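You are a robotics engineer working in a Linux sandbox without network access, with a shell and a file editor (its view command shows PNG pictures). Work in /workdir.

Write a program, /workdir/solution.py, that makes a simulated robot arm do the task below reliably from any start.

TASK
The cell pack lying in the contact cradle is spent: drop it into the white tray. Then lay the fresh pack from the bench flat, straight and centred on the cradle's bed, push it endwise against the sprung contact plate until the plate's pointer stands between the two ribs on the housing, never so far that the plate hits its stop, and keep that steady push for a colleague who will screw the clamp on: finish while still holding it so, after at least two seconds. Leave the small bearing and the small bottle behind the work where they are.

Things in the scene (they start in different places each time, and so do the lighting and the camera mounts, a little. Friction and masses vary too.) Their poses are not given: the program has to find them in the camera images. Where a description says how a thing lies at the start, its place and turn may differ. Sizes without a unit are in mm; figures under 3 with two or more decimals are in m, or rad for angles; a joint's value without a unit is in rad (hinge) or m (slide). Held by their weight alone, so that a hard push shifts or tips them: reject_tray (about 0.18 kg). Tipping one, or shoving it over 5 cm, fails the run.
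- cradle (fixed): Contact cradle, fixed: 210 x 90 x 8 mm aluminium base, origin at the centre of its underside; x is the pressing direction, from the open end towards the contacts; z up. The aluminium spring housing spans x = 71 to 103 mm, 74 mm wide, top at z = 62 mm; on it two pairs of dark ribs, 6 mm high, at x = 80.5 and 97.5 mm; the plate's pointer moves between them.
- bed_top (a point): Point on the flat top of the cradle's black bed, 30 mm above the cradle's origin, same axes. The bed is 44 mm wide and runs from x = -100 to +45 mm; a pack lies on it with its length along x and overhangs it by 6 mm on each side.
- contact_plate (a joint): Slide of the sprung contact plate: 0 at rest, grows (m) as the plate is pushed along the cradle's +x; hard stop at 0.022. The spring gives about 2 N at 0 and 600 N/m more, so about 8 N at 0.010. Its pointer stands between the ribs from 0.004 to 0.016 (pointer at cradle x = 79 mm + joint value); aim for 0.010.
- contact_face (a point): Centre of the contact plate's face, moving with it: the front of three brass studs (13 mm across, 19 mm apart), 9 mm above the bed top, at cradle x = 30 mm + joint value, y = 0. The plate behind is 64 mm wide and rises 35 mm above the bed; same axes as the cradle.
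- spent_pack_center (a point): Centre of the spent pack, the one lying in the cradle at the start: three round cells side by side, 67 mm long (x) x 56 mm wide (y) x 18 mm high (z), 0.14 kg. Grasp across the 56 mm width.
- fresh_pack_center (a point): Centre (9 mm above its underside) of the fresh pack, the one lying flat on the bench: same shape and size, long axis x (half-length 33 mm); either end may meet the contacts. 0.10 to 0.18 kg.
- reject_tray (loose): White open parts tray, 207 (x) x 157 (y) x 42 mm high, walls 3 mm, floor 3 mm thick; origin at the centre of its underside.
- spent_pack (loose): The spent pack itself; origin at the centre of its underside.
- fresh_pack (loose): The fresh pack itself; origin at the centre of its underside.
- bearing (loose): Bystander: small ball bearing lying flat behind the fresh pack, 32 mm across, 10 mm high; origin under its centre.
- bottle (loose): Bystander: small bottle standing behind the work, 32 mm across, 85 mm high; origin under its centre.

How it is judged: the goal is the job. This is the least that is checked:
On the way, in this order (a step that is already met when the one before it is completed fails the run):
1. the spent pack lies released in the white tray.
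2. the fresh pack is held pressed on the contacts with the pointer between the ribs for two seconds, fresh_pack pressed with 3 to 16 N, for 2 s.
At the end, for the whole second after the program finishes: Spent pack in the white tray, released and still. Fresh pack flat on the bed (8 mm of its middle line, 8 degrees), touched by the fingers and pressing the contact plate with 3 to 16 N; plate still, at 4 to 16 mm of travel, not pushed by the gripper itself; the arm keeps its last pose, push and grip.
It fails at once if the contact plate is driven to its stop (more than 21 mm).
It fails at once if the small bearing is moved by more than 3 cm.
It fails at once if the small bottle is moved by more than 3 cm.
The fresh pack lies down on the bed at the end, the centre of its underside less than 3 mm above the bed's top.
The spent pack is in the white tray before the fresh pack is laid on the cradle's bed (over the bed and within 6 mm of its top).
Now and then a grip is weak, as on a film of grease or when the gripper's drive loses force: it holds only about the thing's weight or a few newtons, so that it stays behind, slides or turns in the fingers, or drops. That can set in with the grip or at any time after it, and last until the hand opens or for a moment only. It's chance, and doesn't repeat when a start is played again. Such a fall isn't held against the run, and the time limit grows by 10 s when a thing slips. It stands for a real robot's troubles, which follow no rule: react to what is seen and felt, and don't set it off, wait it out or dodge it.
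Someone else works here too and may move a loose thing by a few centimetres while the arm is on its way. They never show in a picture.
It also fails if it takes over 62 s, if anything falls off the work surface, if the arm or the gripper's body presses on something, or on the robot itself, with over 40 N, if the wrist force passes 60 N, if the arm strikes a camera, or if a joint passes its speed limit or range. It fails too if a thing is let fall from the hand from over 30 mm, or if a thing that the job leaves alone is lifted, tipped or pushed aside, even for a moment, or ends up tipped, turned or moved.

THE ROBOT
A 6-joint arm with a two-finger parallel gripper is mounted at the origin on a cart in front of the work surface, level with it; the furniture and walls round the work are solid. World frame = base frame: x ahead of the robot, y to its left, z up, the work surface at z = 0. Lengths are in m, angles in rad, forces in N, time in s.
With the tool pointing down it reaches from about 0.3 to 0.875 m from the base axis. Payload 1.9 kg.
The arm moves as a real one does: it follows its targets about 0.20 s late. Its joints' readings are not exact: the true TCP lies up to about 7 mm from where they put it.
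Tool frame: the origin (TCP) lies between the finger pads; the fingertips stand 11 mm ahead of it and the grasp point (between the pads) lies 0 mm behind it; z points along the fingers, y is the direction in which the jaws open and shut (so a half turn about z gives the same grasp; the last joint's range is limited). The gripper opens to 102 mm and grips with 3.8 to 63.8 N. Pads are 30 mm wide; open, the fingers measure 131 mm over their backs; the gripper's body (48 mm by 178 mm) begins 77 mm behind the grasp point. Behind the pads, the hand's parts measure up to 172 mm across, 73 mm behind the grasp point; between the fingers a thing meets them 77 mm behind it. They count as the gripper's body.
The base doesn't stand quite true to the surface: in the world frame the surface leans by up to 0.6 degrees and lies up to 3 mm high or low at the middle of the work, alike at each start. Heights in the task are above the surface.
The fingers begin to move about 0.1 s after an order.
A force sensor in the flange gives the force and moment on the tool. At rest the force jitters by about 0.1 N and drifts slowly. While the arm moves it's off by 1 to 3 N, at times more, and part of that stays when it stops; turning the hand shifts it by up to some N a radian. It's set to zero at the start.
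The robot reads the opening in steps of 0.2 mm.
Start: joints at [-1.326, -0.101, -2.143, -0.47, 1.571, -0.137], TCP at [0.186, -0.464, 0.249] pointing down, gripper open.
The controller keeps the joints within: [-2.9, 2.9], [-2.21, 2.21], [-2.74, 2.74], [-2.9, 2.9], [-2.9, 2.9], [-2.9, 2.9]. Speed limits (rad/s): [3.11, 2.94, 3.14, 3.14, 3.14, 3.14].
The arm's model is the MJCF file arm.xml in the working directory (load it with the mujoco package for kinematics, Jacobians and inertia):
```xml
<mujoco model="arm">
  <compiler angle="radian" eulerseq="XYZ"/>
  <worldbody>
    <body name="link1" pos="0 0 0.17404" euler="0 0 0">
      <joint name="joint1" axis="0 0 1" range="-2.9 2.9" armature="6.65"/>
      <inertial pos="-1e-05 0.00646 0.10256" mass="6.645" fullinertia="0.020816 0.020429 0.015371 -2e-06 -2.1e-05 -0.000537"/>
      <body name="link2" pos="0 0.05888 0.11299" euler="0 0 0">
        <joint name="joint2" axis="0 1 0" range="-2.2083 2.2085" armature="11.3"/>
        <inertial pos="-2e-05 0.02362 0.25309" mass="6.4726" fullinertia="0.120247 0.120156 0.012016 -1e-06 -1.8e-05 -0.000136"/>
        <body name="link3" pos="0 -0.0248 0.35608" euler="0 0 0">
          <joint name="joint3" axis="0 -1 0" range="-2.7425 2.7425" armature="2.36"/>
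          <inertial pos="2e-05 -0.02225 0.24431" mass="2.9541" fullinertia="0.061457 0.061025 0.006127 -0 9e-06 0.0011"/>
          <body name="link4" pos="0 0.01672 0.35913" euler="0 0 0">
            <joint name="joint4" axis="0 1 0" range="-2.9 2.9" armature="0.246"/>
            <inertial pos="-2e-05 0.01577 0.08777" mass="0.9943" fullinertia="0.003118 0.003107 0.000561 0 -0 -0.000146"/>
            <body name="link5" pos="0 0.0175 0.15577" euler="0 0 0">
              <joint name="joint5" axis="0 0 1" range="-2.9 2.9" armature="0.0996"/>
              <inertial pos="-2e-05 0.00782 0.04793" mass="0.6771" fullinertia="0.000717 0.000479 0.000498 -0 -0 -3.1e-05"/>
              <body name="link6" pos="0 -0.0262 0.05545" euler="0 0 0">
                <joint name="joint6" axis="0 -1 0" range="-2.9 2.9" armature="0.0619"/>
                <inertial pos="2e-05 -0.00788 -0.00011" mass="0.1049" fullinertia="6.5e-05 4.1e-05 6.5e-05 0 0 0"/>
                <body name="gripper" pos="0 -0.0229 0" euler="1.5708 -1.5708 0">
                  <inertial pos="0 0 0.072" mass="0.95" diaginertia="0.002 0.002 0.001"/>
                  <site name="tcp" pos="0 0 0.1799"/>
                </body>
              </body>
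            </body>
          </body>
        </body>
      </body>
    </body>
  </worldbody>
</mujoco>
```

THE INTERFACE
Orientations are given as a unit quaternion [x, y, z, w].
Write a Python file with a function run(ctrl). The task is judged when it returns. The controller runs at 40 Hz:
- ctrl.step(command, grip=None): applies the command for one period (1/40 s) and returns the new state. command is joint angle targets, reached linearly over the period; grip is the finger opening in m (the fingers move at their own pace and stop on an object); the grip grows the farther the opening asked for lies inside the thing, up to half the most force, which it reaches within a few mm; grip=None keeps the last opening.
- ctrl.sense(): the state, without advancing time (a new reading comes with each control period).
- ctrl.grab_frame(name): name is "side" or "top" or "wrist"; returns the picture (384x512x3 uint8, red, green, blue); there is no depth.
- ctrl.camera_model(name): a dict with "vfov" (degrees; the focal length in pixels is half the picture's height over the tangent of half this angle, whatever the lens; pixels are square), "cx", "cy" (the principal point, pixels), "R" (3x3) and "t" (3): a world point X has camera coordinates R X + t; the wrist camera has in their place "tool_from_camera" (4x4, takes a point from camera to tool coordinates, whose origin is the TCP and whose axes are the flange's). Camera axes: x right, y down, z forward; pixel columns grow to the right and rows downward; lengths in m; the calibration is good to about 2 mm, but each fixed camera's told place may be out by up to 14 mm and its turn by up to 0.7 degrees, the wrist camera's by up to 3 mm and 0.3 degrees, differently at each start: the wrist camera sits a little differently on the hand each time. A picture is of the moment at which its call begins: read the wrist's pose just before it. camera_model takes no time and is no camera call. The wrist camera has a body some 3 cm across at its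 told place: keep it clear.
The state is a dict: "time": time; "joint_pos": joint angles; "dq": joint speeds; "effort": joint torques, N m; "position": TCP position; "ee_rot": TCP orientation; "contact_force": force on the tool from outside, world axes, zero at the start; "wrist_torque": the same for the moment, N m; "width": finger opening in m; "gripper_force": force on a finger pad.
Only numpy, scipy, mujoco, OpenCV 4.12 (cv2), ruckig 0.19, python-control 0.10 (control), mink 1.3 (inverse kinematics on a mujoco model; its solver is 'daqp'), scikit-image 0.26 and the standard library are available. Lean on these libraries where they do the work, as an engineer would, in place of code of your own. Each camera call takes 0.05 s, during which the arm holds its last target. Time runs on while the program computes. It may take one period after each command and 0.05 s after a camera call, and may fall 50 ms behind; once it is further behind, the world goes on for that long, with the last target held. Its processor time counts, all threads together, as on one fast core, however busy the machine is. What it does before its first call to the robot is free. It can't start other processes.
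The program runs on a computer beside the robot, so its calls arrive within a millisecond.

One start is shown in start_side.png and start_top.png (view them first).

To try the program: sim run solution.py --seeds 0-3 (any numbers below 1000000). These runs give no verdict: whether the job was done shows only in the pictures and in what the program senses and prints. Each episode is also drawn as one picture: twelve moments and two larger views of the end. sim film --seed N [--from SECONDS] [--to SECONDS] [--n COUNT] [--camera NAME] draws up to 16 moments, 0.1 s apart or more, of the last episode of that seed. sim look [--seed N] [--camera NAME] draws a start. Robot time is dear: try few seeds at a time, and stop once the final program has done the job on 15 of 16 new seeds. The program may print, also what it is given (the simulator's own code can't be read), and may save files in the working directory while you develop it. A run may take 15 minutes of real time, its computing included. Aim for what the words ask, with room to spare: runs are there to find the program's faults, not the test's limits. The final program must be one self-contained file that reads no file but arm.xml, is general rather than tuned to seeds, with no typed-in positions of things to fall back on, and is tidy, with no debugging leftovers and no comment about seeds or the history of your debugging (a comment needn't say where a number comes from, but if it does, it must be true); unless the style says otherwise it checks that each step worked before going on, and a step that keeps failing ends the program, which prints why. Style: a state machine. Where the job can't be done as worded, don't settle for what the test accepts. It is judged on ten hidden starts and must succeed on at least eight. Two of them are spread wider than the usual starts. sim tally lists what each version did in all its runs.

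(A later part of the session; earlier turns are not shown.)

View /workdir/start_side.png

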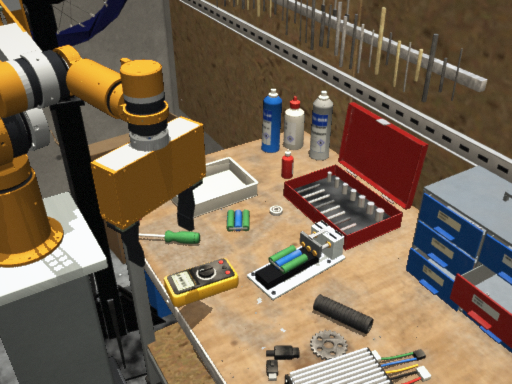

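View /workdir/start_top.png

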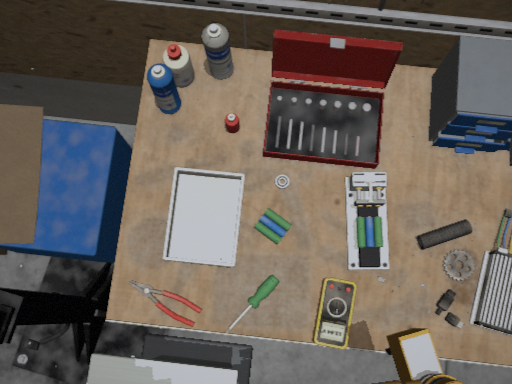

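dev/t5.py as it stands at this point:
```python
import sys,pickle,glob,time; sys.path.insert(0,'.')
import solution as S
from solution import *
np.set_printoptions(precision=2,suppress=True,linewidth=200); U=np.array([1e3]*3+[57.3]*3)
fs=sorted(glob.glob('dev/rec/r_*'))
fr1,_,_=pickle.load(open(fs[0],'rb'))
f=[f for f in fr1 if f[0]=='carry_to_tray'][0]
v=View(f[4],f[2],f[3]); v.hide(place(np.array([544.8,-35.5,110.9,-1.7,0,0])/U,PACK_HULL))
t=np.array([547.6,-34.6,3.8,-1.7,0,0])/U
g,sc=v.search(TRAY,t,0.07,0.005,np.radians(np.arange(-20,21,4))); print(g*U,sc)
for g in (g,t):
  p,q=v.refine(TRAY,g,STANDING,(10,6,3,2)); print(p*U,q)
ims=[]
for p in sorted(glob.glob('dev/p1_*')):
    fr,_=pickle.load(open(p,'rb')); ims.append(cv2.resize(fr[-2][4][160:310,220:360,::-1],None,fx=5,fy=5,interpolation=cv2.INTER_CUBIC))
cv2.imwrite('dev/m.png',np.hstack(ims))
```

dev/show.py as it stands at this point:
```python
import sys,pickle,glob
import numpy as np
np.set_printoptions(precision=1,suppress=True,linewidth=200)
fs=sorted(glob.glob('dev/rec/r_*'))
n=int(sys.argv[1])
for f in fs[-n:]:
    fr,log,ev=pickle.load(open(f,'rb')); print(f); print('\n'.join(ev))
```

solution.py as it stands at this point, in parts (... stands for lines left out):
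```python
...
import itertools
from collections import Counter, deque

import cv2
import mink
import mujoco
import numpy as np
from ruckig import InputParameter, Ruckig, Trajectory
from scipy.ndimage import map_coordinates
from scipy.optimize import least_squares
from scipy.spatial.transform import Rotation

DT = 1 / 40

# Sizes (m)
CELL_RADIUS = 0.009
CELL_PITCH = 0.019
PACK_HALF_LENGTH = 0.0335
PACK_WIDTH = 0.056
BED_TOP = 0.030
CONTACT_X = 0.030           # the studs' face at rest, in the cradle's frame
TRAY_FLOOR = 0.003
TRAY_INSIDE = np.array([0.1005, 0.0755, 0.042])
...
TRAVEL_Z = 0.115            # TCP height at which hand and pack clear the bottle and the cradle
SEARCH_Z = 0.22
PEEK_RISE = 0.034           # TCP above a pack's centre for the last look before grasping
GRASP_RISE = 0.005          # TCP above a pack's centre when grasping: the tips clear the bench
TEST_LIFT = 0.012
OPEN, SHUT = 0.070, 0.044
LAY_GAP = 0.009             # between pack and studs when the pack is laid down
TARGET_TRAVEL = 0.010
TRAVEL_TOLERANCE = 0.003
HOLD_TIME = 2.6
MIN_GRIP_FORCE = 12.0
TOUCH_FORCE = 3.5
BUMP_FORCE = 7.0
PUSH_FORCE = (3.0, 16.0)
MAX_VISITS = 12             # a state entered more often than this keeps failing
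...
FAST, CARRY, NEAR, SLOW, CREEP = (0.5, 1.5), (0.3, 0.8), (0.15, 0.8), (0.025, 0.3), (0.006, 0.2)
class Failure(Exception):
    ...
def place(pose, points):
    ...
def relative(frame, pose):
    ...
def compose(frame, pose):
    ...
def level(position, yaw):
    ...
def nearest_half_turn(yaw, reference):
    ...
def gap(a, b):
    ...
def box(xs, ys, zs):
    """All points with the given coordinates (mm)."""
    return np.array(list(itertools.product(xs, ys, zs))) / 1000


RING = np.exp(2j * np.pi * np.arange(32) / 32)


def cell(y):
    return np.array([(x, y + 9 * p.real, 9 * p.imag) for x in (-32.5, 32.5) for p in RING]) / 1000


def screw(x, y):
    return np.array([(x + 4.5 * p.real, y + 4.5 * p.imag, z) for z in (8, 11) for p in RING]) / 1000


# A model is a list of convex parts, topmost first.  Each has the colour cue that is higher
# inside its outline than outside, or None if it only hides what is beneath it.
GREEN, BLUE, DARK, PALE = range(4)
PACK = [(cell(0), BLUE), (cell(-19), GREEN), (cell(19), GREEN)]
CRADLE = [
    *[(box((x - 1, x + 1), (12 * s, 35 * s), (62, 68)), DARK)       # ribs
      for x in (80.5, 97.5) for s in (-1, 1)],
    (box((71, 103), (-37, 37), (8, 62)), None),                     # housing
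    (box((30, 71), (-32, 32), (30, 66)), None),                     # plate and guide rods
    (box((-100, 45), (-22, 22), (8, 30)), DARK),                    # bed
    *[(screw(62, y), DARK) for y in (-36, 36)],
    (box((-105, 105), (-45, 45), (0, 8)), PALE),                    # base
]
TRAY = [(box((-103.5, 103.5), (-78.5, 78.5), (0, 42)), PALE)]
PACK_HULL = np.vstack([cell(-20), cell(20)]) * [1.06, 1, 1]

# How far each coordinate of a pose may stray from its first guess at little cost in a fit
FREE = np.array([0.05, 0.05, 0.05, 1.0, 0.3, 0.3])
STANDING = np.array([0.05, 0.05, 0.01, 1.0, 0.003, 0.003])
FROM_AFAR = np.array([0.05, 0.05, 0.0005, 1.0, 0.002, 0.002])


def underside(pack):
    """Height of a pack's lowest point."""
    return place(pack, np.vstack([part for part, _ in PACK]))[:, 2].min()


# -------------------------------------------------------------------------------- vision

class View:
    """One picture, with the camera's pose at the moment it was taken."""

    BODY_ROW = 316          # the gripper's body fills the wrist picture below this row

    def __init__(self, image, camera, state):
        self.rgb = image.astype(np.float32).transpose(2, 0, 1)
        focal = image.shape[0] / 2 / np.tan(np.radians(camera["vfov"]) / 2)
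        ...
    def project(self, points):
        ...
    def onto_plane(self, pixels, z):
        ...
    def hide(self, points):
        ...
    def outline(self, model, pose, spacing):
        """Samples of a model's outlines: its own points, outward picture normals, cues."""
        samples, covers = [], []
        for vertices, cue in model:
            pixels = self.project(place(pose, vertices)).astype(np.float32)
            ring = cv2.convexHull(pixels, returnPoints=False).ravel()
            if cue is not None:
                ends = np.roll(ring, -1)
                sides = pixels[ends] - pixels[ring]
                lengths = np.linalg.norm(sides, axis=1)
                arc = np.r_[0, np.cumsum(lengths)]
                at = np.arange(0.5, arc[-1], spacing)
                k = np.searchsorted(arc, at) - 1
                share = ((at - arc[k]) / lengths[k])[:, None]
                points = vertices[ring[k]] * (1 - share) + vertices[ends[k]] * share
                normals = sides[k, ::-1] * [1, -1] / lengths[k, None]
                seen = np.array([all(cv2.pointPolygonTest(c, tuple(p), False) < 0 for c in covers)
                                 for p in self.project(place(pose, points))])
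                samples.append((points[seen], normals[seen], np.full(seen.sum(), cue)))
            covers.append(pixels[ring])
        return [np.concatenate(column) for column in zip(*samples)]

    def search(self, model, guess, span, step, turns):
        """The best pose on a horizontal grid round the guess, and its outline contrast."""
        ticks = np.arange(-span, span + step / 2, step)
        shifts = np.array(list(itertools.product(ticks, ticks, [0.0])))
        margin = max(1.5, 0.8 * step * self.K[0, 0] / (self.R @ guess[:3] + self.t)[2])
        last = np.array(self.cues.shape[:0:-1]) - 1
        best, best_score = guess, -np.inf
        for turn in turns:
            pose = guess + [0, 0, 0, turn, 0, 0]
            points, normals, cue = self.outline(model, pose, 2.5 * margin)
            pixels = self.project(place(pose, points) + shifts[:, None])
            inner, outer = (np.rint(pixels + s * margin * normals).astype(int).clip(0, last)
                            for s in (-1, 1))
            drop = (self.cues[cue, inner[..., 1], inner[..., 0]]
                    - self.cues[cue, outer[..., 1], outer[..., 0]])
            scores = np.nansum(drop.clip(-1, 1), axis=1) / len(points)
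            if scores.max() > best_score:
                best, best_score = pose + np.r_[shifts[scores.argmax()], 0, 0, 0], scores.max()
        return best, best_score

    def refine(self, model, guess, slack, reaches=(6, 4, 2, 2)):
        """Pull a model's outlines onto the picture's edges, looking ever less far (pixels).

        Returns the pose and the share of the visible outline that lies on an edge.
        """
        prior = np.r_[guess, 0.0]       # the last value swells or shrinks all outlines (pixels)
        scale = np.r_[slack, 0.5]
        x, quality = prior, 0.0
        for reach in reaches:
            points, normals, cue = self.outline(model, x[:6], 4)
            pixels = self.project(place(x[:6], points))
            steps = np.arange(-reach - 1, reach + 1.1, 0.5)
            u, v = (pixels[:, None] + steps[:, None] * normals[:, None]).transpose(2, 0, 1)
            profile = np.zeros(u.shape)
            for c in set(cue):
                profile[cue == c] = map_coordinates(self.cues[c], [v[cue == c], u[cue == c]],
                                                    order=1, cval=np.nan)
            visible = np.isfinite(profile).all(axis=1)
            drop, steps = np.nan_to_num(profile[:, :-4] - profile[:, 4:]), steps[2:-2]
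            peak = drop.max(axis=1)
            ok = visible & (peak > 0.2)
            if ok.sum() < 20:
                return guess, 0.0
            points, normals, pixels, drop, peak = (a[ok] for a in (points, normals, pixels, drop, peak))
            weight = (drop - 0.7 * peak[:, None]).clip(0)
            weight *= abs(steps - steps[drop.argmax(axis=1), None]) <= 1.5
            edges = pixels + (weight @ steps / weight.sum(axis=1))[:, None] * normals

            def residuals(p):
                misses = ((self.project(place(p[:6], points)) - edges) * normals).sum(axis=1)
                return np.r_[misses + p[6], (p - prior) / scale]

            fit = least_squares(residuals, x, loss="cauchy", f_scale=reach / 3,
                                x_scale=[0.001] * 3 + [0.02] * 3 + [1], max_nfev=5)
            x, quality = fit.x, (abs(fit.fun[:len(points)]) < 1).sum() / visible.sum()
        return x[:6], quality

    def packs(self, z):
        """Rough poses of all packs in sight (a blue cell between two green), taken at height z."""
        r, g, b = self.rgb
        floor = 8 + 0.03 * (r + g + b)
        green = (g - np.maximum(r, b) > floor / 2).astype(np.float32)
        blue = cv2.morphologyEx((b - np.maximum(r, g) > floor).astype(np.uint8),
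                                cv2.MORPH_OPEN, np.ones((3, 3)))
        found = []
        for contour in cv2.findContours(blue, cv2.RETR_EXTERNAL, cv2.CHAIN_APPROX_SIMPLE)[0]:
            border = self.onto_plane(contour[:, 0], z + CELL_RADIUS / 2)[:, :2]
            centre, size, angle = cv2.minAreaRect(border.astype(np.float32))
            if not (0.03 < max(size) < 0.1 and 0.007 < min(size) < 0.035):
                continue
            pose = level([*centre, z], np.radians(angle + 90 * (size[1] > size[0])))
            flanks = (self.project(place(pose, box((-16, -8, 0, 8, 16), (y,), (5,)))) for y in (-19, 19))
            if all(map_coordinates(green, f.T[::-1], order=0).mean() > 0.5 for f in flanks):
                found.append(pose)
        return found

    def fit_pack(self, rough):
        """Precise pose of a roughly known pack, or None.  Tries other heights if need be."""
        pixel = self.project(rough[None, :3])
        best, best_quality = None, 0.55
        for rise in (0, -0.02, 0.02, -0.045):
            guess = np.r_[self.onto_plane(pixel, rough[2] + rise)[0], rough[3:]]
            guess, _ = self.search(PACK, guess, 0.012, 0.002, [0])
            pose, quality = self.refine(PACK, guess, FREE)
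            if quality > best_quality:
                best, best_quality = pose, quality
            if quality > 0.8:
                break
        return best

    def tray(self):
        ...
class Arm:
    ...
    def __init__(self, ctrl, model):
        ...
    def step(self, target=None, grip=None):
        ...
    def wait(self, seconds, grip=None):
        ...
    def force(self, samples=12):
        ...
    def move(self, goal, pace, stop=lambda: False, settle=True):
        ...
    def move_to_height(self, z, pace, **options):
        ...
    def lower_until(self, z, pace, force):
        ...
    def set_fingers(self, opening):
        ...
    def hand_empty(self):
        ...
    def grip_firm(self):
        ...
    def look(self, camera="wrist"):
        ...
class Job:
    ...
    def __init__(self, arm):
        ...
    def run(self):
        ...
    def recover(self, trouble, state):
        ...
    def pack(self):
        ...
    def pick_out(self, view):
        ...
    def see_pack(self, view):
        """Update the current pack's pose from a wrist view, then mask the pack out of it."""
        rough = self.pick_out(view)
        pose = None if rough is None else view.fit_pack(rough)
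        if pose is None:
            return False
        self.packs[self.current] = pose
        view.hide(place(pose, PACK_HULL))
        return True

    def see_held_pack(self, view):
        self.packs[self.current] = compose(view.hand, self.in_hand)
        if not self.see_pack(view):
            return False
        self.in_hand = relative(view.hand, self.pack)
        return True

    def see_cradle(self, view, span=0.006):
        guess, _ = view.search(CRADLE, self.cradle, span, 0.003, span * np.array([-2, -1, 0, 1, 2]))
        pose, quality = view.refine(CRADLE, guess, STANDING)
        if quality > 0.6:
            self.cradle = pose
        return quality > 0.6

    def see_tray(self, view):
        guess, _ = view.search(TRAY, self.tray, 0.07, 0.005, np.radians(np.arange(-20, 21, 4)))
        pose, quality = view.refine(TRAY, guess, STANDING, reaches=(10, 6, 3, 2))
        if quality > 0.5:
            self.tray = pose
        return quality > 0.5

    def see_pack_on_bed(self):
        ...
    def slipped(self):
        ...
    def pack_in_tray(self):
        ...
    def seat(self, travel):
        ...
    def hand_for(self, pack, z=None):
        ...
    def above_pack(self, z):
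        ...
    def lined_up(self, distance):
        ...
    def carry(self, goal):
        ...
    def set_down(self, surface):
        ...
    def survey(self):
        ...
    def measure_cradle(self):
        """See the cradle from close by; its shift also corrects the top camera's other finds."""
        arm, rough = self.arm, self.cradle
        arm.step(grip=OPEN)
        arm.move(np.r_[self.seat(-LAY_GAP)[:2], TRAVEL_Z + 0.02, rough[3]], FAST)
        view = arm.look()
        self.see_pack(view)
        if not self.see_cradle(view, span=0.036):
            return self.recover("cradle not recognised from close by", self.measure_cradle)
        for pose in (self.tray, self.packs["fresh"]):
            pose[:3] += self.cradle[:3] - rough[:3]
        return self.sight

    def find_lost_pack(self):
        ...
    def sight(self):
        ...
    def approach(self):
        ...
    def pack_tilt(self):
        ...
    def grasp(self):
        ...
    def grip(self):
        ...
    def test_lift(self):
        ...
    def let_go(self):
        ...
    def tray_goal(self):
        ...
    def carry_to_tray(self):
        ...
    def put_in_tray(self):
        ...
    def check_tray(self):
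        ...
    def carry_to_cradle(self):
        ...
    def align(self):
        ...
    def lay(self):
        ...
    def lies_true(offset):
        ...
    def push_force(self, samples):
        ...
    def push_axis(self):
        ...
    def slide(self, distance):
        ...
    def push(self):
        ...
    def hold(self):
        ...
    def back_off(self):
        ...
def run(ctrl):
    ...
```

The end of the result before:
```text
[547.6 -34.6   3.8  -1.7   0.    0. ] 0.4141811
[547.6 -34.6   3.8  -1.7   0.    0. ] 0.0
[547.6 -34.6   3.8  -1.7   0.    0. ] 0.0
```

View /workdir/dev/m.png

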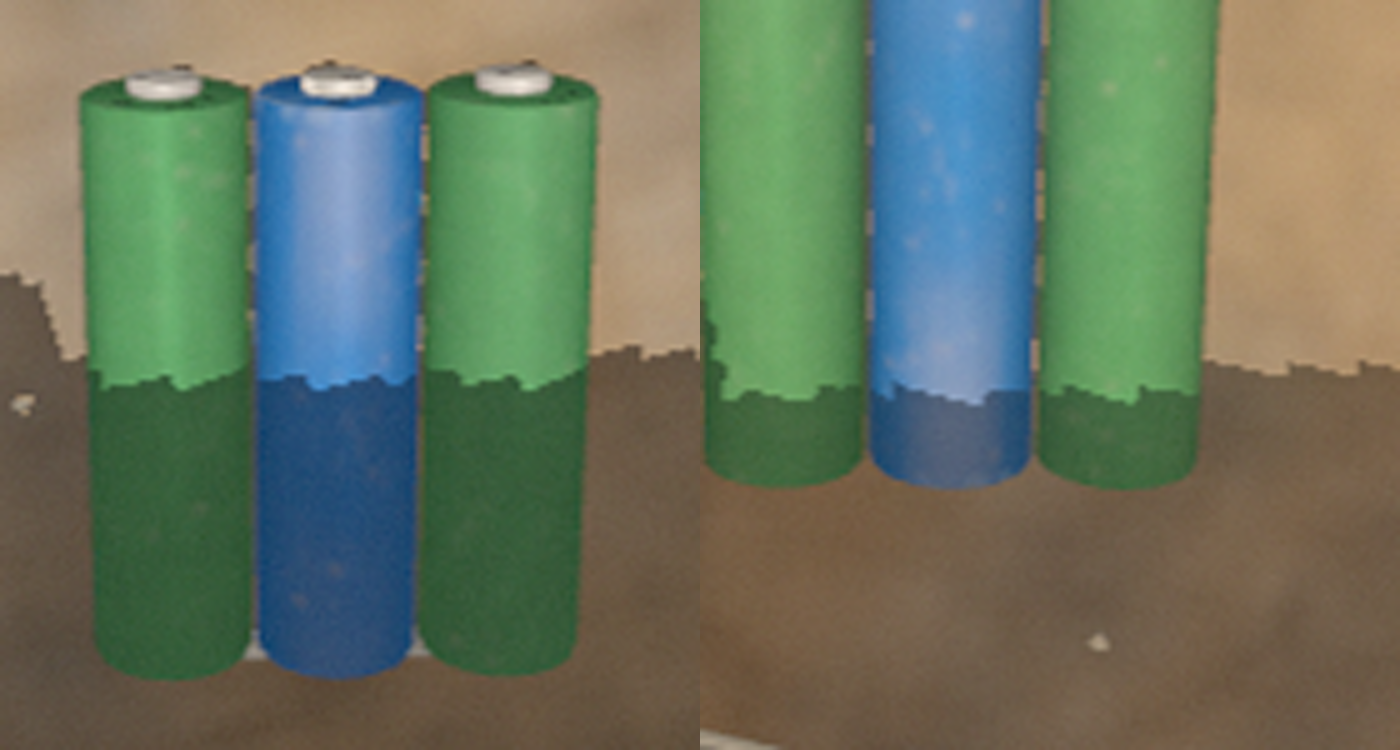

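```bash
cd /workdir; cat >> dev/t5.py <<'E'
for r in ((10,),(10,6),(10,6,3),(6,),(3,)): p,q=v.refine(TRAY,t,STANDING,r); print(r,p*U,q)
cv2.imwrite('dev/m.png',np.hstack([ims[0],cv2.resize(fr[-2][4][110:260,205:345,::-1],None,fx=5,fy=5,interpolation=cv2.INTER_CUBIC)]))
E
python dev/t5.py
```

View /workdir/dev/m.png

```text
[547.6 -34.6   3.8  -1.7   0.    0. ] 0.4141811
[547.6 -34.6   3.8  -1.7   0.    0. ] 0.0
[547.6 -34.6   3.8  -1.7   0.    0. ] 0.0
(10,) [547.6 -34.6   3.8  -1.7   0.    0. ] 0.0
(10, 6) [547.6 -34.6   3.8  -1.7   0.    0. ] 0.0
(10, 6, 3) [547.6 -34.6   3.8  -1.7   0.    0. ] 0.0
(6,) [547.6 -34.6   3.8  -1.7   0.    0. ] 0.0
(3,) [547.6 -34.6   3.8  -1.7   0.    0. ] 0.0
```

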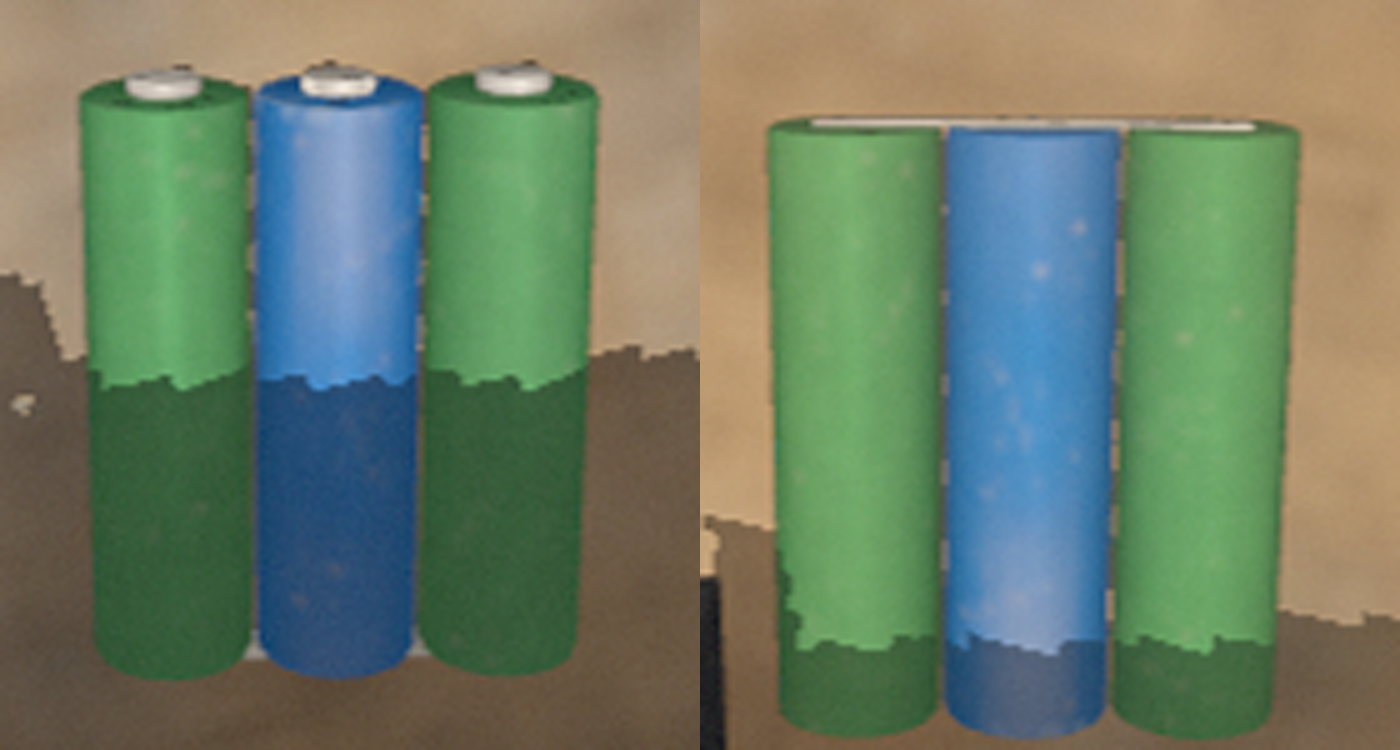

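```bash
cd /workdir; python - <<'E'
s=open('solution.py').read()
def rep(a,b):
    global s
    assert s.count(a)==1,(s.count(a),a); s=s.replace(a,b)
rep("from scipy.optimize import least_squares","from scipy.optimize import approx_fprime")
rep('''def cell(y):
    return np.array([(x, y + 9 * p.real, 9 * p.imag) for x in (-32.5, 32.5) for p in RING]) / 1000
''','''def cell(y):
    """A cell's coloured skin, which on the end faces stops at the top of the metal terminals."""
    return np.array([(end * (0.0325 if p.imag > 0.003 else 0.029), y + p.real, p.imag)
                     for end in (-1, 1) for p in CELL_RADIUS * RING])
''')
rep('''PACK = [(cell(0), BLUE), (cell(-19), GREEN), (cell(19), GREEN)]
''','''PACK = [
    *[(box((28 * end, 33 * end), (y - 6.5, y + 6.5), (-2, 4.5)), None)    # beside the terminals
      for end in (-1, 1) for y in (-28, -9.3, 9.3, 28)],
    (cell(0), BLUE), (cell(-CELL_PITCH), GREEN), (cell(CELL_PITCH), GREEN),
]
PACK_SKIN = np.vstack([cell(-CELL_PITCH), cell(CELL_PITCH)])
''')
rep('''PACK_HULL = np.vstack([cell(-20), cell(20)]) * [1.06, 1, 1]
''','')
rep("view.hide(place(pose, PACK_HULL))","view.hide(place(pose, PACK_SKIN * [1.2, 1.04, 1]))")
rep("np.vstack([part for part, _ in PACK])","PACK_SKIN")
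rep("CELL_RADIUS = 0.009\nCELL_PITCH = 0.019","CELL_RADIUS = 0.0091\nCELL_PITCH = 0.0186")
a=s.index("        samples, covers = [], []"); b=s.index("        return [np.concatenate(column)")
s=s[:a]+'''        samples, covers = [], []
        for vertices, cue in model:
            pixels = self.project(place(pose, vertices))
            ring = cv2.convexHull(pixels.astype(np.float32), returnPoints=False).ravel()
            ends = np.roll(ring, -1)
            sides = pixels[ends] - pixels[ring]
            lengths = np.linalg.norm(sides, axis=1)
            normals = sides[:, ::-1] * [1, -1] / lengths[:, None]
            if cue is not None:
                arc = np.r_[0, np.cumsum(lengths)]
                at = np.arange(0.5, arc[-1], spacing)
                k = np.searchsorted(arc, at) - 1
                share = ((at - arc[k]) / lengths[k])[:, None]
                points = vertices[ring[k]] * (1 - share) + vertices[ends[k]] * share
                spots = self.project(place(pose, points))
                seen = np.ones(len(points), bool)
                for outward, bounds in covers:
                    seen &= (spots @ outward.T > bounds).any(axis=1)
                samples.append((points[seen], normals[k[seen]], np.full(seen.sum(), cue)))
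            covers.append((normals, (normals * pixels[ring]).sum(axis=1)))
'''+s[b:]
a=s.index("            fit = least_squares("); b=s.index("        return x[:6], quality")
s=s[:a]+'''            change, misses = robust_step(approx_fprime(x, residuals, 1e-6), residuals(x), reach / 3)
            x, quality = x + change, (abs(misses[:len(points)]) < 1).sum() / visible.sum()
'''+s[b:]
rep('''class View:
''','''def robust_step(jacobian, residuals, tolerance):
    """Gauss-Newton step with Cauchy weights; also returns the residuals that remain."""
    left = residuals
    for _ in range(6):
        weights = 1 / np.hypot(1, left / tolerance)
        step = -np.linalg.lstsq(jacobian * weights[:, None], residuals * weights)[0]
        left = residuals + jacobian @ step
    return step, left


class View:
''')
rep("self.outline(model, x[:6], 4)","self.outline(model, x[:6], 3)")
rep("self.outline(model, pose, 2.5 * margin)","self.outline(model, pose, 2 * margin)")
open('solution.py','w').write(s)
E
cat > dev/t6.py <<'E'
import sys,pickle,glob,time; sys.path.insert(0,'.')
from solution import *
np.set_printoptions(precision=1,suppress=True,linewidth=200); U=np.array([1e3]*3+[57.3]*3)
fs=sorted(glob.glob('dev/rec/r_*'))
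oref=View.refine; Q=[]
def ref(s,*a,**k):
    r=oref(s,*a,**k); Q.append(round(float(r[1]),2)); return r
View.refine=ref
for f,cr in ((fs[0],[493.1,-319.5,3.8,7.5,0,0]),(fs[1],[471.4,3,2.7,3.9,0,0])):
    fr,_,_=pickle.load(open(f,'rb')); cr=np.array(cr)/U
    for tag,n,m,st,im in fr[1:(9 if f==fs[0] else 28)]:
        Q.clear(); t=time.process_time()
        v=View(im,m,st); z=st['position'][2]-.005 if st['width']<0.06 else (0.042 if gap(st['position'],cr)<.05 else 0.012)
        r=min(v.packs(z),key=lambda p:gap(p,v.hand)); r[3]=nearest_half_turn(r[3],v.hand[3])
        p=v.fit_pack(r); v.hide(place(p,PACK_SKIN*[1.2,1.04,1])); out=''
        if gap(st['position'],cr)<.05:
            g,_=v.search(CRADLE,cr,.006,.003,[0]); c,q=v.refine(CRADLE,g,STANDING); out=f'{c*U} rel {relative(c,p)*U}'
        elif 'tray' in tag:
            g,_=v.search(TRAY,level([*st['position'][:2],.003],0),.07,.005,np.radians(np.arange(-20,21,4))); out=v.refine(TRAY,g,STANDING,(10,6,3,2))[0]*U
        print(tag[:10].ljust(10),relative(v.hand,p)*U,out,Q,round(time.process_time()-t,3))
for p in sorted(glob.glob('dev/p1_*')):
    fr,_=pickle.load(open(p,'rb'))
    for tag,n,m,st,im in fr[-4:]:
        v=View(im,m,st); r=min(v.packs(.012),key=lambda p:gap(p,v.hand)); print(tag,v.fit_pack(r)*U)
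E
OMP_NUM_THREADS=1 python dev/t6.py
```

```text
measure_cr [ -3.9 -18.6 -92.6  -1.3  -0.7  -0.1] [ 493.1 -319.5    3.7    7.6    0.    -0.3] rel [-26.5   1.3  39.2  -1.2  -0.7   0.3] [1.0, 0.92] 0.029
sight      [  1.8   0.4 -72.8  -0.   -0.2  -0.3] [ 493.1 -319.6    3.8    7.5   -0.    -0.3] rel [-26.6   1.4  38.8  -1.3  -0.2   0. ] [1.0, 0.94] 0.025
approach   [  1.6   0.8 -30.6   0.3  -0.4  -0.6] [ 492.9 -319.6    4.2    7.5    0.    -0.2] rel [-26.4   1.5  38.7  -1.1  -0.4  -0.4] [1.0, 0.98] 0.024
grasp      [ 1.8 -0.1 -1.1  0.1  0.1 -0.9] [ 499.  -318.9    3.3    7.5   -0.    -0.3] rel [-32.7   1.4  40.   -1.2   0.1  -0.6] [1.0, 0.88] 0.025
grip       [ 1.5  0.8 -0.4 -0.1  1.3 -0.9] [ 494.7 -319.4    3.4    7.6    0.    -0.3] rel [-28.3   2.1  40.6  -1.4   1.3  -0.6] [0.99, 0.95] 0.024
test_lift  [ 1.5  0.8 -0.5 -0.1  1.1 -0.8] [ 492.5 -319.7    3.4    7.5    0.    -0.3] rel [-25.6   1.4  52.5  -1.3   1.1  -0.5] [1.0, 0.99] 0.023
carry_to_t [ 1.9  0.8 -0.9  0.1 -0.1 -0.5] [546.2 -32.5   2.4  -1.7   0.   -0. ] [1.0, 0.98] 0.065
carry_to_t [ 1.9  0.8 -0.9  0.  -0.1 -0.6] [546.2 -32.5   2.4  -1.7   0.   -0. ] [1.0, 0.97] 0.079
measure_cr [ -4.3  -4.6 -94.1   3.8  -0.7   0.3] [471.3   3.    2.6   3.9  -0.1   0.1] rel [-9.7 -3.1 38.8  3.3 -0.6  0.3] [1.0, 0.91] 0.024
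sight      [  1.4   0.  -73.8   0.3  -0.7   0.3] [471.5   2.8   3.2   3.9  -0.2   0.2] rel [-9.7 -3.  38.6  3.4 -0.6  0.1] [1.0, 0.94] 0.023
approach   [  1.1   0.2 -31.1   0.1  -0.6   0.1] [471.3   2.6   3.7   3.8  -0.    0.3] rel [-9.4 -3.1 38.4  3.4 -0.6 -0.2] [1.0, 0.93] 0.024
grasp      [ 1.7  0.  -1.2  0.1 -0.3 -0.5] [471.2   2.4   2.8   3.9   0.1   0.9] rel [-9.5 -2.6 39.4  3.3 -0.3 -1.4] [1.0, 0.94] 0.024
grip       [ 7.8 -2.  -0.6 -0.   3.1 -0.7] [471.4   2.5   1.7   3.9   0.1   1.2] rel [-3.  -4.3 41.4  3.1  3.1 -1.9] [0.91, 0.95] 0.025
test_lift  [ 7.7 -2.  -0.8  0.1  1.9 -1.5] [471.2   2.8   0.6   3.9   0.3   1.3] rel [-3.  -4.3 54.   3.2  1.6 -2.8] [0.92, 0.94] 0.024
carry_to_t [11.9 -2.  -0.7  0.3  0.5  0.4] [ 465.8 -376.     4.4    3.8   -0.    -0. ] [0.92, 0.98] 0.068
check_tray [  2.4  -5.4 -97.4   0.5  -0.7  -0.5] [ 466.4 -380.8    4.5    3.9    0.     0. ] [1.0, 0.98] 0.068
sight      [   2.    -4.1 -102.4    0.4   -0.2    0.1]  [1.0] 0.013
approach   [  1.7   0.8 -30.4   0.3  -0.2  -0.1]  [1.0] 0.013
grasp      [ 1.2  0.7 -2.9 -0.   0.9 -0.2]  [1.0] 0.013
grip       [ 1.4 -2.  -3.3  0.2  0.6  0. ]  [1.0] 0.013
test_lift  [ 1.4 -2.  -3.2  0.2  0.6  0.2]  [1.0] 0.013
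carry_to_c [ 1.2 -2.  -3.5  0.2  1.1 -1.9] [471.1   3.    3.7   3.8   0.    0.3] rel [-11.5   0.4 107.5   0.1   1.1  -2.2] [1.0, 0.92] 0.024
align      [ 1.2 -2.1 -3.5  0.2  1.  -1.2] [471.1   2.6   3.1   3.9   0.    0.6] rel [-10.9   1.1  49.6  -0.2   1.   -1.8] [1.0, 0.93] 0.025
align      [ 1.2 -2.1 -3.4  0.2  1.  -0.9] [471.1   2.5   2.8   3.9   0.    1. ] rel [-9.2  1.2 48.2 -0.2  1.  -1.9] [1.0, 0.93] 0.024
align      [-7.5 -2.1 -3.2  0.5 -1.8 -1.4] [471.1   2.6   3.    3.9   0.    0.8] rel [-19.6   1.3  47.9   0.3  -1.8  -2.2] [0.93, 0.87] 0.024
lay        [ 6.7 -2.  -3.4  0.1  2.1 -1.1] [471.1   2.5   3.    3.9   0.    0.8] rel [-5.3  0.4 39.8 -0.3  2.  -1.9] [0.89, 0.92] 0.024
let_go     [  2.1  -2.1 -32.3   0.3  -0.5  -0.2] [471.1   2.7   2.9   3.8   0.    0.1] rel [-10.9  -0.2  39.2   0.1  -0.5  -0.3] [1.0, 0.94] 0.024
approach   [  1.7   0.1 -31.1   0.2  -0.6  -0.1] [471.1   2.7   3.2   3.8   0.    0.2] rel [-10.9  -0.1  38.9   0.1  -0.6  -0.3] [1.0, 0.95] 0.024
grasp      [ 2.   0.  -1.2  0.1 -0.4 -0.6] [471.1   2.4   2.8   3.9   0.    0.8] rel [-11.    0.4  39.4   0.   -0.4  -1.4] [1.0, 0.93] 0.024
grip       [ 7.8 -2.  -0.7 -0.1  3.  -0.8] [471.1   2.4   3.1   3.9   0.1   0.7] rel [-4.4 -1.9 39.9 -0.2  2.9 -1.5] [0.91, 0.92] 0.024
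test_lift  [ 3.7 -2.  -0.7  0.   2.2 -0.8] [471.3   2.8   1.3   3.9   0.1   1.2] rel [-8.5 -1.7 53.4 -0.1  2.1 -2. ] [0.79, 0.93, 0.93] 0.033
carry_to_c [ 1.3 -2.1 -1.1  0.2  1.  -1.8] [471.2   3.    3.6   3.8   0.    0.2] rel [-11.9  -0.5 109.5  -0.    1.   -2. ] [0.71, 1.0, 0.92] 0.032
align      [ 9.3 -2.  -0.8 -0.   2.7 -1. ] [471.1   2.5   2.9   3.9   0.    1. ] rel [-2.9  1.4 49.9 -0.5  2.7 -2. ] [0.82, 0.94] 0.024
lay        [ 8.8 -2.  -0.8 -0.   2.7 -0.9] [471.    2.5   3.1   3.9   0.    0.7] rel [-3.3  1.1 39.8 -0.4  2.6 -1.6] [0.83, 0.91] 0.024
let_go     [  2.3  -2.1 -29.8   0.4  -0.5  -0.2] [471.1   2.7   2.9   3.8   0.    0.3] rel [-10.8   0.7  39.1   0.   -0.5  -0.5] [1.0, 0.93] 0.024
f160 [ 499.2 -135.    12.4   74.9    0.3   -0.3]
f0.1 [ 499.2 -135.1   12.8   74.7   -0.3    0.3]
f0.05 [ 499.2 -135.1   12.9   74.8   -0.2   -0. ]
f56 [ 499.1 -135.1   12.8   74.9   -0.2   -0.3]
f160 [ 493.7 -183.5   12.2  102.8   -0.8    0.3]
f0.1 [ 493.4 -183.8   12.5  102.8   -0.2   -0.3]
f0.05 [ 493.1 -184.    12.5  102.9    0.3   -0.1]
f56 [ 493.1 -184.    12.6  102.9    0.2   -0.1]
```

```bash
cd /workdir; python - <<'E'
s=open('solution.py').read()
def rep(a,b):
    global s
    assert s.count(a)==1,(s.count(a),a); s=s.replace(a,b)
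rep('''        Returns the pose and the share of the visible outline that lies on an edge.
''','''        Returns the pose and its quality: the share of the visible outline that lies on an
        edge, for the sides or for the ends, whichever is worse.
''')
rep('''        x, quality = prior, 0.0
''','''        x = prior
''')
rep('''            points, normals, pixels, drop, peak = (a[ok] for a in (points, normals, pixels, drop, peak))
            weight = (drop - 0.7 * peak[:, None]).clip(0)
            weight *= abs(steps - steps[drop.argmax(axis=1), None]) <= 1.5
''','''            weight = (drop - 0.7 * peak[:, None]).clip(1e-9)
            weight *= abs(steps - steps[drop.argmax(axis=1), None]) <= 1.5
''')
rep("return np.r_[misses + p[6], (p - prior) / scale]","return np.r_[(misses + p[6]) * ok, (p - prior) / scale]")
rep('''            x, quality = x + change, (abs(misses[:len(points)]) < 1).sum() / visible.sum()
        return x[:6], quality
''','''            x = x + change
        on_edge = ok & (abs(misses[:len(ok)]) < 1.2)
        axis = np.diff(self.project(place(x[:6], box((0, 10), (0,), (0,)))), axis=0)[0]
        at_end = abs(normals @ axis) > 0.7 * np.linalg.norm(axis)
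        return x[:6], min(on_edge[group].sum() / max(visible[group].sum(), 4)
                          for group in (at_end, ~at_end))
''')
rep('''            if all(map_coordinates(green, f.T[::-1], order=0).mean() > 0.5 for f in flanks):
                found.append(pose)
''','''            if all(map_coordinates(green, f.T[::-1], order=0).mean() > 0.5 for f in flanks):
                # The hand may hide the end that is lower in the picture, so go by the other.
                shift = 1000 * (max(size) / 2 - PACK_HALF_LENGTH)
                rows = self.project(place(pose, box((-10, 10), (0,), (0,))))[:, 1]
                pose[:3] = place(pose, box((shift if rows[1] < rows[0] else -shift,), (0,), (0,)))[0]
                found.append(pose)
''')
rep('''            guess, _ = self.search(PACK, guess, 0.012, 0.002, [0])
            pose, quality = self.refine(PACK, guess, FREE)
''','''            pose, quality = self.refine(PACK, guess, FREE, (8, 5, 3, 2))
''')
rep('''    def see_cradle(self, view, span=0.006):
        guess, _ = view.search(CRADLE, self.cradle, span, 0.003, span * np.array([-2, -1, 0, 1, 2]))
        pose, quality = view.refine(CRADLE, guess, STANDING)
        if quality > 0.6:
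            self.cradle = pose
        return quality > 0.6
''','''    def see_cradle(self, view):
        """Follow the known cradle in a close view, so that the arm's own errors drop out."""
        pose, quality = view.refine(CRADLE, self.cradle, LEVEL)
        if quality > MIN_QUALITY:
            self.cradle[[0, 1, 3]] = pose[[0, 1, 3]]
        return quality > MIN_QUALITY
''')
rep('''        if not self.see_cradle(view, span=0.036):
            return self.recover("cradle not recognised from close by", self.measure_cradle)
''','''        guess, _ = view.search(CRADLE, rough, 0.036, 0.003, np.radians(np.arange(-4, 5, 2)))
        fitted, quality = view.refine(CRADLE, guess, STANDING)
        if quality < MIN_QUALITY:
            return self.recover("cradle not recognised from close by", self.measure_cradle)
        self.cradle = fitted
''')
rep('''        if quality > 0.5:
            self.tray = pose
        return quality > 0.5
''','''        if quality > MIN_QUALITY:
            self.tray = pose
        return quality > MIN_QUALITY
''')
rep("best, best_quality = None, 0.55","best, best_quality = None, MIN_QUALITY")
s=s.replace("FROM_AFAR","LEVEL")
rep("LEVEL = np.array([0.05, 0.05, 0.0005, 1.0, 0.002, 0.002])","LEVEL = np.array([0.05, 0.05, 0.0003, 1.0, 0.001, 0.001])\nMIN_QUALITY = 0.45")
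open('solution.py','w').write(s)
E
sed -i 's/g,_=v.search(CRADLE,cr,.006,.003,\[0\]); c,q=v.refine(CRADLE,g,STANDING)/c,q=v.refine(CRADLE,cr,LEVEL)/; s/else 28)/else 40)/; s/print(tag\[:10\].ljust(10),/print(tag[:10].ljust(10),(relative(v.hand,r)*U)[:2],/' dev/t6.py
OMP_NUM_THREADS=1 python dev/t6.py;  OMP_NUM_THREADS=1 python dev/t3.py | cut -c1-50 | paste - - -
```

```text
measure_cr [ -3.3 -18.1] [ -3.9 -18.6 -92.6  -1.3  -0.7  -0.1] [ 493.1 -319.4    3.7    7.6   -0.    -0. ] rel [-26.5   1.4  39.1  -1.2  -0.7  -0. ] [1.0, 0.92] 0.029
sight      [2.2 0.7] [  1.8   0.4 -72.8  -0.   -0.1  -0.3] [ 493.1 -319.6    3.8    7.5   -0.    -0.3] rel [-26.6   1.4  38.8  -1.3  -0.1  -0. ] [1.0, 0.95] 0.027
approach   [2.1 1. ] [  1.6   0.8 -30.6   0.3  -0.4  -0.6] [ 493.  -319.6    3.8    7.6    0.    -0. ] rel [-26.6   1.6  39.2  -1.1  -0.4  -0.6] [0.97, 0.97] 0.027
grasp      [2.8 0.2] [ 1.8 -0.1 -1.1  0.1  0.1 -0.9] [ 492.3 -319.7    3.8    7.5    0.    -0. ] rel [-25.9   1.6  39.5  -1.2   0.1  -0.9] [1.0, 0.25] 0.027
grip       [2.2 0.8] [ 1.5  0.8 -0.4 -0.1  1.3 -0.9] [ 491.5 -319.8    3.8    7.6    0.    -0. ] rel [-25.1   2.2  40.1  -1.4   1.3  -0.9] [0.83, 0.25] 0.025
test_lift  [2.2 0.8] [ 1.5  0.8 -0.5 -0.1  1.2 -1.1] [ 492.7 -319.6    3.8    7.5    0.    -0. ] rel [-25.9   1.7  52.2  -1.3   1.2  -1. ] [1.0, 0.5] 0.025
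carry_to_t [0.9 0.8] [ 1.9  0.8 -0.9  0.1 -0.1 -0.6] [546.2 -32.5   2.4  -1.7   0.   -0. ] [1.0, 0.96] 0.094
carry_to_t [0.9 0.8] [ 1.9  0.8 -0.9  0.  -0.1 -0.6] [546.2 -32.5   2.4  -1.7   0.   -0. ] [1.0, 0.96] 0.08
measure_cr [-3.3 -4.2] [ -4.3  -4.6 -94.1   3.8  -0.7   0.3] [471.3   3.    2.6   3.9  -0.    0. ] rel [-9.7 -3.2 38.7  3.3 -0.7  0.3] [1.0, 0.93] 0.023
sight      [2.2 0.2] [  1.4   0.  -73.8   0.3  -0.8   0.3] [471.4   2.8   2.9   3.9  -0.    0. ] rel [-9.7 -3.1 38.9  3.4 -0.7  0.3] [1.0, 0.92] 0.023
approach   [2.2 0.6] [  1.1   0.2 -31.1   0.1  -0.6   0.1] [471.3   2.6   3.5   3.8  -0.    0. ] rel [-9.5 -3.3 38.6  3.4 -0.6  0.1] [1.0, 0.92] 0.024
grasp      [3.1 0.5] [ 1.7  0.  -1.2  0.1 -0.3 -0.5] [471.3   2.4   2.7   3.8   0.    0. ] rel [-9.6 -3.3 39.4  3.4 -0.3 -0.5] [1.0, 0.89] 0.025
grip       [ 2.2 -2. ] [ 1.3 -2.1 -0.9  0.2  1.1 -0.7] [471.3   2.5   2.7   3.8   0.    0. ] rel [-9.4 -5.6 40.   3.5  1.  -0.7] [1.0, 0.91] 0.025
test_lift  [ 2.2 -2. ] [ 1.3 -2.1 -0.8  0.3  0.8 -1. ] [471.3   2.5   2.7   3.8   0.    0. ] rel [-9.1 -5.7 51.8  3.5  0.8 -1. ] [1.0, 0.91] 0.026
carry_to_t [ 2.2 -2.1] [ 1.6 -2.1 -0.8  0.3  0.2  0.4] [ 465.8 -376.     4.4    3.8   -0.    -0. ] [1.0, 0.96] 0.079
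check_tray [ 2.  -5.5] [  2.4  -5.4 -97.4   0.5  -0.7  -0.5] [ 466.4 -380.8    4.5    3.9    0.     0. ] [1.0, 0.96] 0.078
sight      [ 2.1 -3.9] [   2.    -4.1 -102.4    0.4   -0.2    0.1]  [1.0] 0.012
approach   [2.1 1.1] [  1.7   0.8 -30.4   0.3  -0.2  -0.1]  [1.0] 0.012
grasp      [2.4 0.9] [ 1.2  0.7 -2.9 -0.   0.9 -0.2]  [1.0] 0.012
grip       [ 2.7 -1.8] [ 1.4 -2.1 -3.4  0.2  0.6 -0.2]  [1.0] 0.012
test_lift  [ 2.7 -1.8] [ 1.4 -2.  -3.2  0.2  0.6  0.1]  [1.0] 0.012
carry_to_c [ 2.7 -1.7] [ 1.2 -2.  -3.5  0.2  1.  -1.8] [471.2   3.    3.4   3.8  -0.    0. ] rel [-11.5  -0.1 107.8   0.1   1.   -1.8] [1.0, 0.88] 0.023
align      [ 2.7 -1.7] [ 1.1 -2.1 -3.5  0.2  1.  -1.1] [471.1   2.6   2.8   3.8  -0.    0. ] rel [-10.9   0.6  49.9  -0.1   1.   -1.1] [1.0, 0.91] 0.025
align      [ 2.7 -1.7] [ 1.2 -2.1 -3.4  0.2  1.  -0.8] [471.1   2.6   2.8   3.8  -0.    0. ] rel [-9.2  0.3 48.3 -0.1  1.  -0.9] [1.0, 0.89] 0.024
align      [ 2.7 -1.7] [ 1.2 -2.1 -3.6  0.2  0.9 -0.9] [471.1   2.6   2.8   3.8  -0.    0. ] rel [-10.9   0.6  47.8   0.1   0.9  -0.9] [1.0, 0.93] 0.025
lay        [ 2.7 -1.7] [ 1.1 -2.1 -3.4  0.2  0.9 -1. ] [471.1   2.6   2.8   3.8  -0.    0. ] rel [-10.9  -0.2  40.   -0.    0.9  -1. ] [1.0, 0.88] 0.025
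let_go     [ 2.9 -1.7] [  2.1  -2.1 -32.3   0.3  -0.5  -0.2] [471.2   2.7   2.7   3.8   0.    0. ] rel [-10.9  -0.2  39.4   0.1  -0.5  -0.2] [1.0, 0.94] 0.024
approach   [2.6 0.5] [  1.7   0.1 -31.1   0.2  -0.6  -0.1] [471.2   2.6   2.8   3.9  -0.    0. ] rel [-11.   -0.2  39.3   0.1  -0.6  -0.1] [1.0, 0.94] 0.024
grasp      [3.5 0.5] [ 2.   0.  -1.2  0.1 -0.4 -0.6] [471.2   2.5   2.8   3.8   0.    0. ] rel [-11.   -0.2  39.4   0.1  -0.4  -0.6] [1.0, 0.91] 0.024
grip       [ 2.2 -2. ] [ 1.3 -2.1 -1.   0.2  0.9 -0.9] [471.2   2.5   2.9   3.8  -0.    0. ] rel [-11.   -2.5  39.7   0.3   0.9  -0.9] [1.0, 0.91] 0.025
test_lift  [ 2.2 -2. ] [ 1.3 -2.1 -0.9  0.2  0.9 -0.7] [471.1   2.6   2.7   3.8  -0.    0. ] rel [-10.7  -2.7  51.7   0.3   0.9  -0.7] [1.0, 0.9] 0.025
carry_to_c [ 2.3 -2. ] [ 1.3 -2.1 -1.   0.2  1.1 -1.8] [471.2   2.9   3.4   3.8  -0.    0. ] rel [-11.9  -0.7 109.7   0.    1.1  -1.8] [1.0, 0.89] 0.024
align      [ 2.2 -2. ] [ 1.3 -2.1 -0.9  0.2  1.1 -0.7] [471.1   2.6   2.8   3.8  -0.    0. ] rel [-10.9   0.5  50.   -0.1   1.1  -0.7] [1.0, 0.89] 0.024
lay        [ 2.2 -2. ] [ 1.3 -2.1 -1.   0.2  1.1 -0.9] [471.1   2.6   2.8   3.8   0.    0. ] rel [-10.8   0.5  39.8  -0.1   1.1  -0.9] [1.0, 0.9] 0.025
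let_go     [ 3.4 -1.7] [  2.3  -2.1 -29.8   0.4  -0.5  -0.2] [471.2   2.7   2.7   3.8   0.    0. ] rel [-10.8   0.5  39.3   0.   -0.5  -0.2] [1.0, 0.94] 0.025
approach   [ 2.7 -0.1] [  1.6  -0.5 -30.9   0.1  -0.5  -0.1] [471.2   2.7   2.8   3.8   0.    0. ] rel [-10.8   0.5  39.3   0.   -0.5  -0.1] [1.0, 0.93] 0.025
grasp      [3.6 0.5] [ 1.9  0.  -1.1  0.2 -0.3 -0.6] [471.1   2.5   2.9   3.8  -0.    0. ] rel [-10.9   0.5  39.3   0.1  -0.3  -0.7] [1.0, 0.9] 0.025
grip       [ 2.2 -2. ] [ 1.2 -2.1 -0.8  0.2  1.1 -1.1] [471.1   2.5   2.8   3.8  -0.    0. ] rel [-11.   -1.7  40.    0.1   1.1  -1.1] [1.0, 0.9] 0.025
test_lift  [ 2.2 -2. ] [ 1.3 -2.1 -0.8  0.2  0.9 -0.8] [471.2   2.6   2.7   3.8  -0.    0. ] rel [-10.6  -1.9  51.7   0.1   0.9  -0.8] [1.0, 0.9] 0.024
carry_to_c [ 2.3 -2. ] [ 1.3 -2.1 -0.9  0.2  0.8 -1.6] [471.3   3.    3.    3.8  -0.    0. ] rel [-12.   -0.5 110.3  -0.1   0.8  -1.6] [1.0, 0.89] 0.024
align      [ 2.2 -2. ] [ 1.2 -2.1 -0.9  0.2  1.  -1. ] [471.1   2.6   2.8   3.8  -0.    0. ] rel [-11.    0.4  49.7  -0.1   1.   -1. ] [1.0, 0.93] 0.024
lay        [ 2.2 -2. ] [ 1.2 -2.1 -0.9  0.2  0.9 -1. ] [471.1   2.5   2.8   3.8  -0.    0. ] rel [-10.9   0.5  39.8  -0.1   0.9  -1. ] [1.0, 0.89] 0.025
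let_go     [ 3.5 -1.7] [  2.3  -2.1 -29.6   0.4  -0.5  -0. ] [471.2   2.7   2.7   3.8   0.    0. ] rel [-10.8   0.5  39.4   0.1  -0.5  -0.1] [1.0, 0.94] 0.024
approach   [ 2.7 -0.1] [  1.5  -0.5 -31.    0.2  -0.5   0. ] [471.2   2.7   2.8   3.8   0.    0. ] rel [-10.8   0.5  39.3   0.1  -0.5   0. ] [1.0, 0.93] 0.023
grasp      [3.6 0.5] [ 2.   0.  -1.1  0.1 -0.4 -0.5] [471.2   2.5   2.8   3.8   0.    0. ] rel [-10.9   0.5  39.4   0.1  -0.4  -0.5] [1.0, 0.89] 0.024
grip       [ 2.2 -2. ] [ 1.3 -2.1 -0.8  0.2  0.9 -0.7] [471.1   2.5   2.8   3.8  -0.    0. ] rel [-10.9  -1.8  39.9   0.2   0.9  -0.7] [1.0, 0.91] 0.023
test_lift  [ 2.2 -2. ] [ 1.4 -2.1 -0.7  0.2  0.9 -0.5] [471.1   2.6   2.7   3.8  -0.    0. ] rel [-10.6  -2.   51.8   0.2   0.9  -0.5] [1.0, 0.9] 0.024
f160 [ 499.2 -135.    12.4   74.9    0.3   -0.3]
f0.1 [ 499.2 -135.1   12.8   74.7   -0.3    0.3]
f0.05 [ 499.2 -135.1   12.9   74.8   -0.2   -0. ]
f56 [ 499.1 -135.1   12.8   74.9   -0.2   -0.3]
f160 [ 493.7 -183.5   12.2  102.8   -0.8    0.3]
f0.1 [ 493.4 -183.8   12.5  102.8   -0.2   -0.3]
f0.05 [ 493.1 -184.    12.5  102.9    0.3   -0.1]
f56 [ 493.1 -184.    12.6  102.9    0.2   -0.1]
1 measure_cradle [0.83, 0.97] 0.54 [478.4   5.6   	2 measure_cradle [0.78, 1.0] 0.53 [ 526.9 -295.4  	3 measure_cradle [0.76, 0.95] 0.55 [512.1  56.9  -
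4 measure_cradle [0.77, 0.97] 0.54 [ 516.4 -391.3 	5 measure_cradle [0.87, 0.98] 0.54 [540.   93.9  -	6 measure_cradle [0.7, 0.98] 0.55 [ 502.2 -398.9  
7 measure_cradle [0.77, 0.98] 0.57 [534.5 -57.1  -	8 measure_cradle [0.82, 1.0] 0.55 [ 427.8 -323.   	11 measure_cradle [0.77, 1.0] 0.55 [ 497.6 -324.5 
12 measure_cradle [0.71, 0.98] 0.56 [ 495.3 -385.4	13 measure_cradle [0.76, 0.98] 0.56 [604.2 -27.   	14 measure_cradle [0.8, 0.98] 0.58 [ 521.4 -396.1 
15 measure_cradle [0.76, 1.0] 0.59 [520.6 -29.   -	16 measure_cradle [0.81, 1.0] 0.58 [475.6  69.4   	17 measure_cradle [0.83, 0.98] 0.56 [ 532.  -389.3
18 measure_cradle [0.79, 1.0] 0.58 [502.1 -63.2   	19 measure_cradle [0.84, 0.98] 0.59 [489.8  45.7  	20 measure_cradle [0.75, 0.97] 0.57 [ 499.8 -362.3
21 measure_cradle [0.81, 0.97] 0.59 [ 369.2 -322.4	22 measure_cradle [0.79, 0.88] 0.61 [459.1 -11.6  	23 measure_cradle [0.77, 1.0] 0.61 [479.3 -19.6  -
24 measure_cradle [0.79, 0.76] 0.6 [584.6  22.8   	25 measure_cradle [0.88, 0.98] 0.56 [ 524.1 -386.1	26 measure_cradle [0.87, 0.98] 0.57 [ 461.2 -373.4
27 measure_cradle [0.79, 0.98] 0.64 [487.2   7.4  	28 measure_cradle [0.66, 0.98] 0.61 [528.6 -38.6  	29 measure_cradle [0.64, 0.97] 0.64 [ 508.8 -337.7
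30 measure_cradle [0.87, 0.98] 0.6 [ 503.1 -325.4 	31 measure_cradle [0.81, 1.0] 0.57 [485.4 -50.3   	32 measure_cradle [0.71, 0.82] 0.56 [467.6  40.1  
33 measure_cradle [0.77, 0.98] 0.54 [ 482.7 -300.3	34 measure_cradle [0.83, 0.98] 0.55 [ 516.  -338.3	35 measure_cradle [0.81, 0.98] 0.57 [ 499.8 -326.3
36 measure_cradle [0.74, 1.0] 0.56 [538.4 -37.3  -	37 measure_cradle [0.78, 0.98] 0.55 [578.3 -56.2  	38 measure_cradle [0.89, 1.0] 0.51 [519.6  21.3   
39 measure_cradle [0.78, 0.98] 0.52 [ 526.3 -421.6	40 measure_cradle [0.88, 0.97] 0.55 [ 513.3 -378.4	41 measure_cradle [0.82, 1.0] 0.55 [ 554.1 -375.3 
42 measure_cradle [0.73, 0.98] 0.56 [576.3 -13.6  	43 measure_cradle [0.67, 1.0] 0.54 [ 541.  -371.9 	44 measure_cradle [0.74, 0.84] 0.58 [483.5  -7.9  
45 measure_cradle [0.8, 1.0] 0.54 [ 495.  -400.7  	46 measure_cradle [0.74, 0.98] 0.55 [555.    3.5  	47 measure_cradle [0.68, 0.98] 0.53 [534.1 -35.1  
48 measure_cradle [0.88, 0.7] 0.57 [492.  -22.    	49 measure_cradle [0.88, 0.9] 0.58 [511.9  32.1  -	50 measure_cradle [0.76, 0.98] 0.59 [539.1   5.1 -
```

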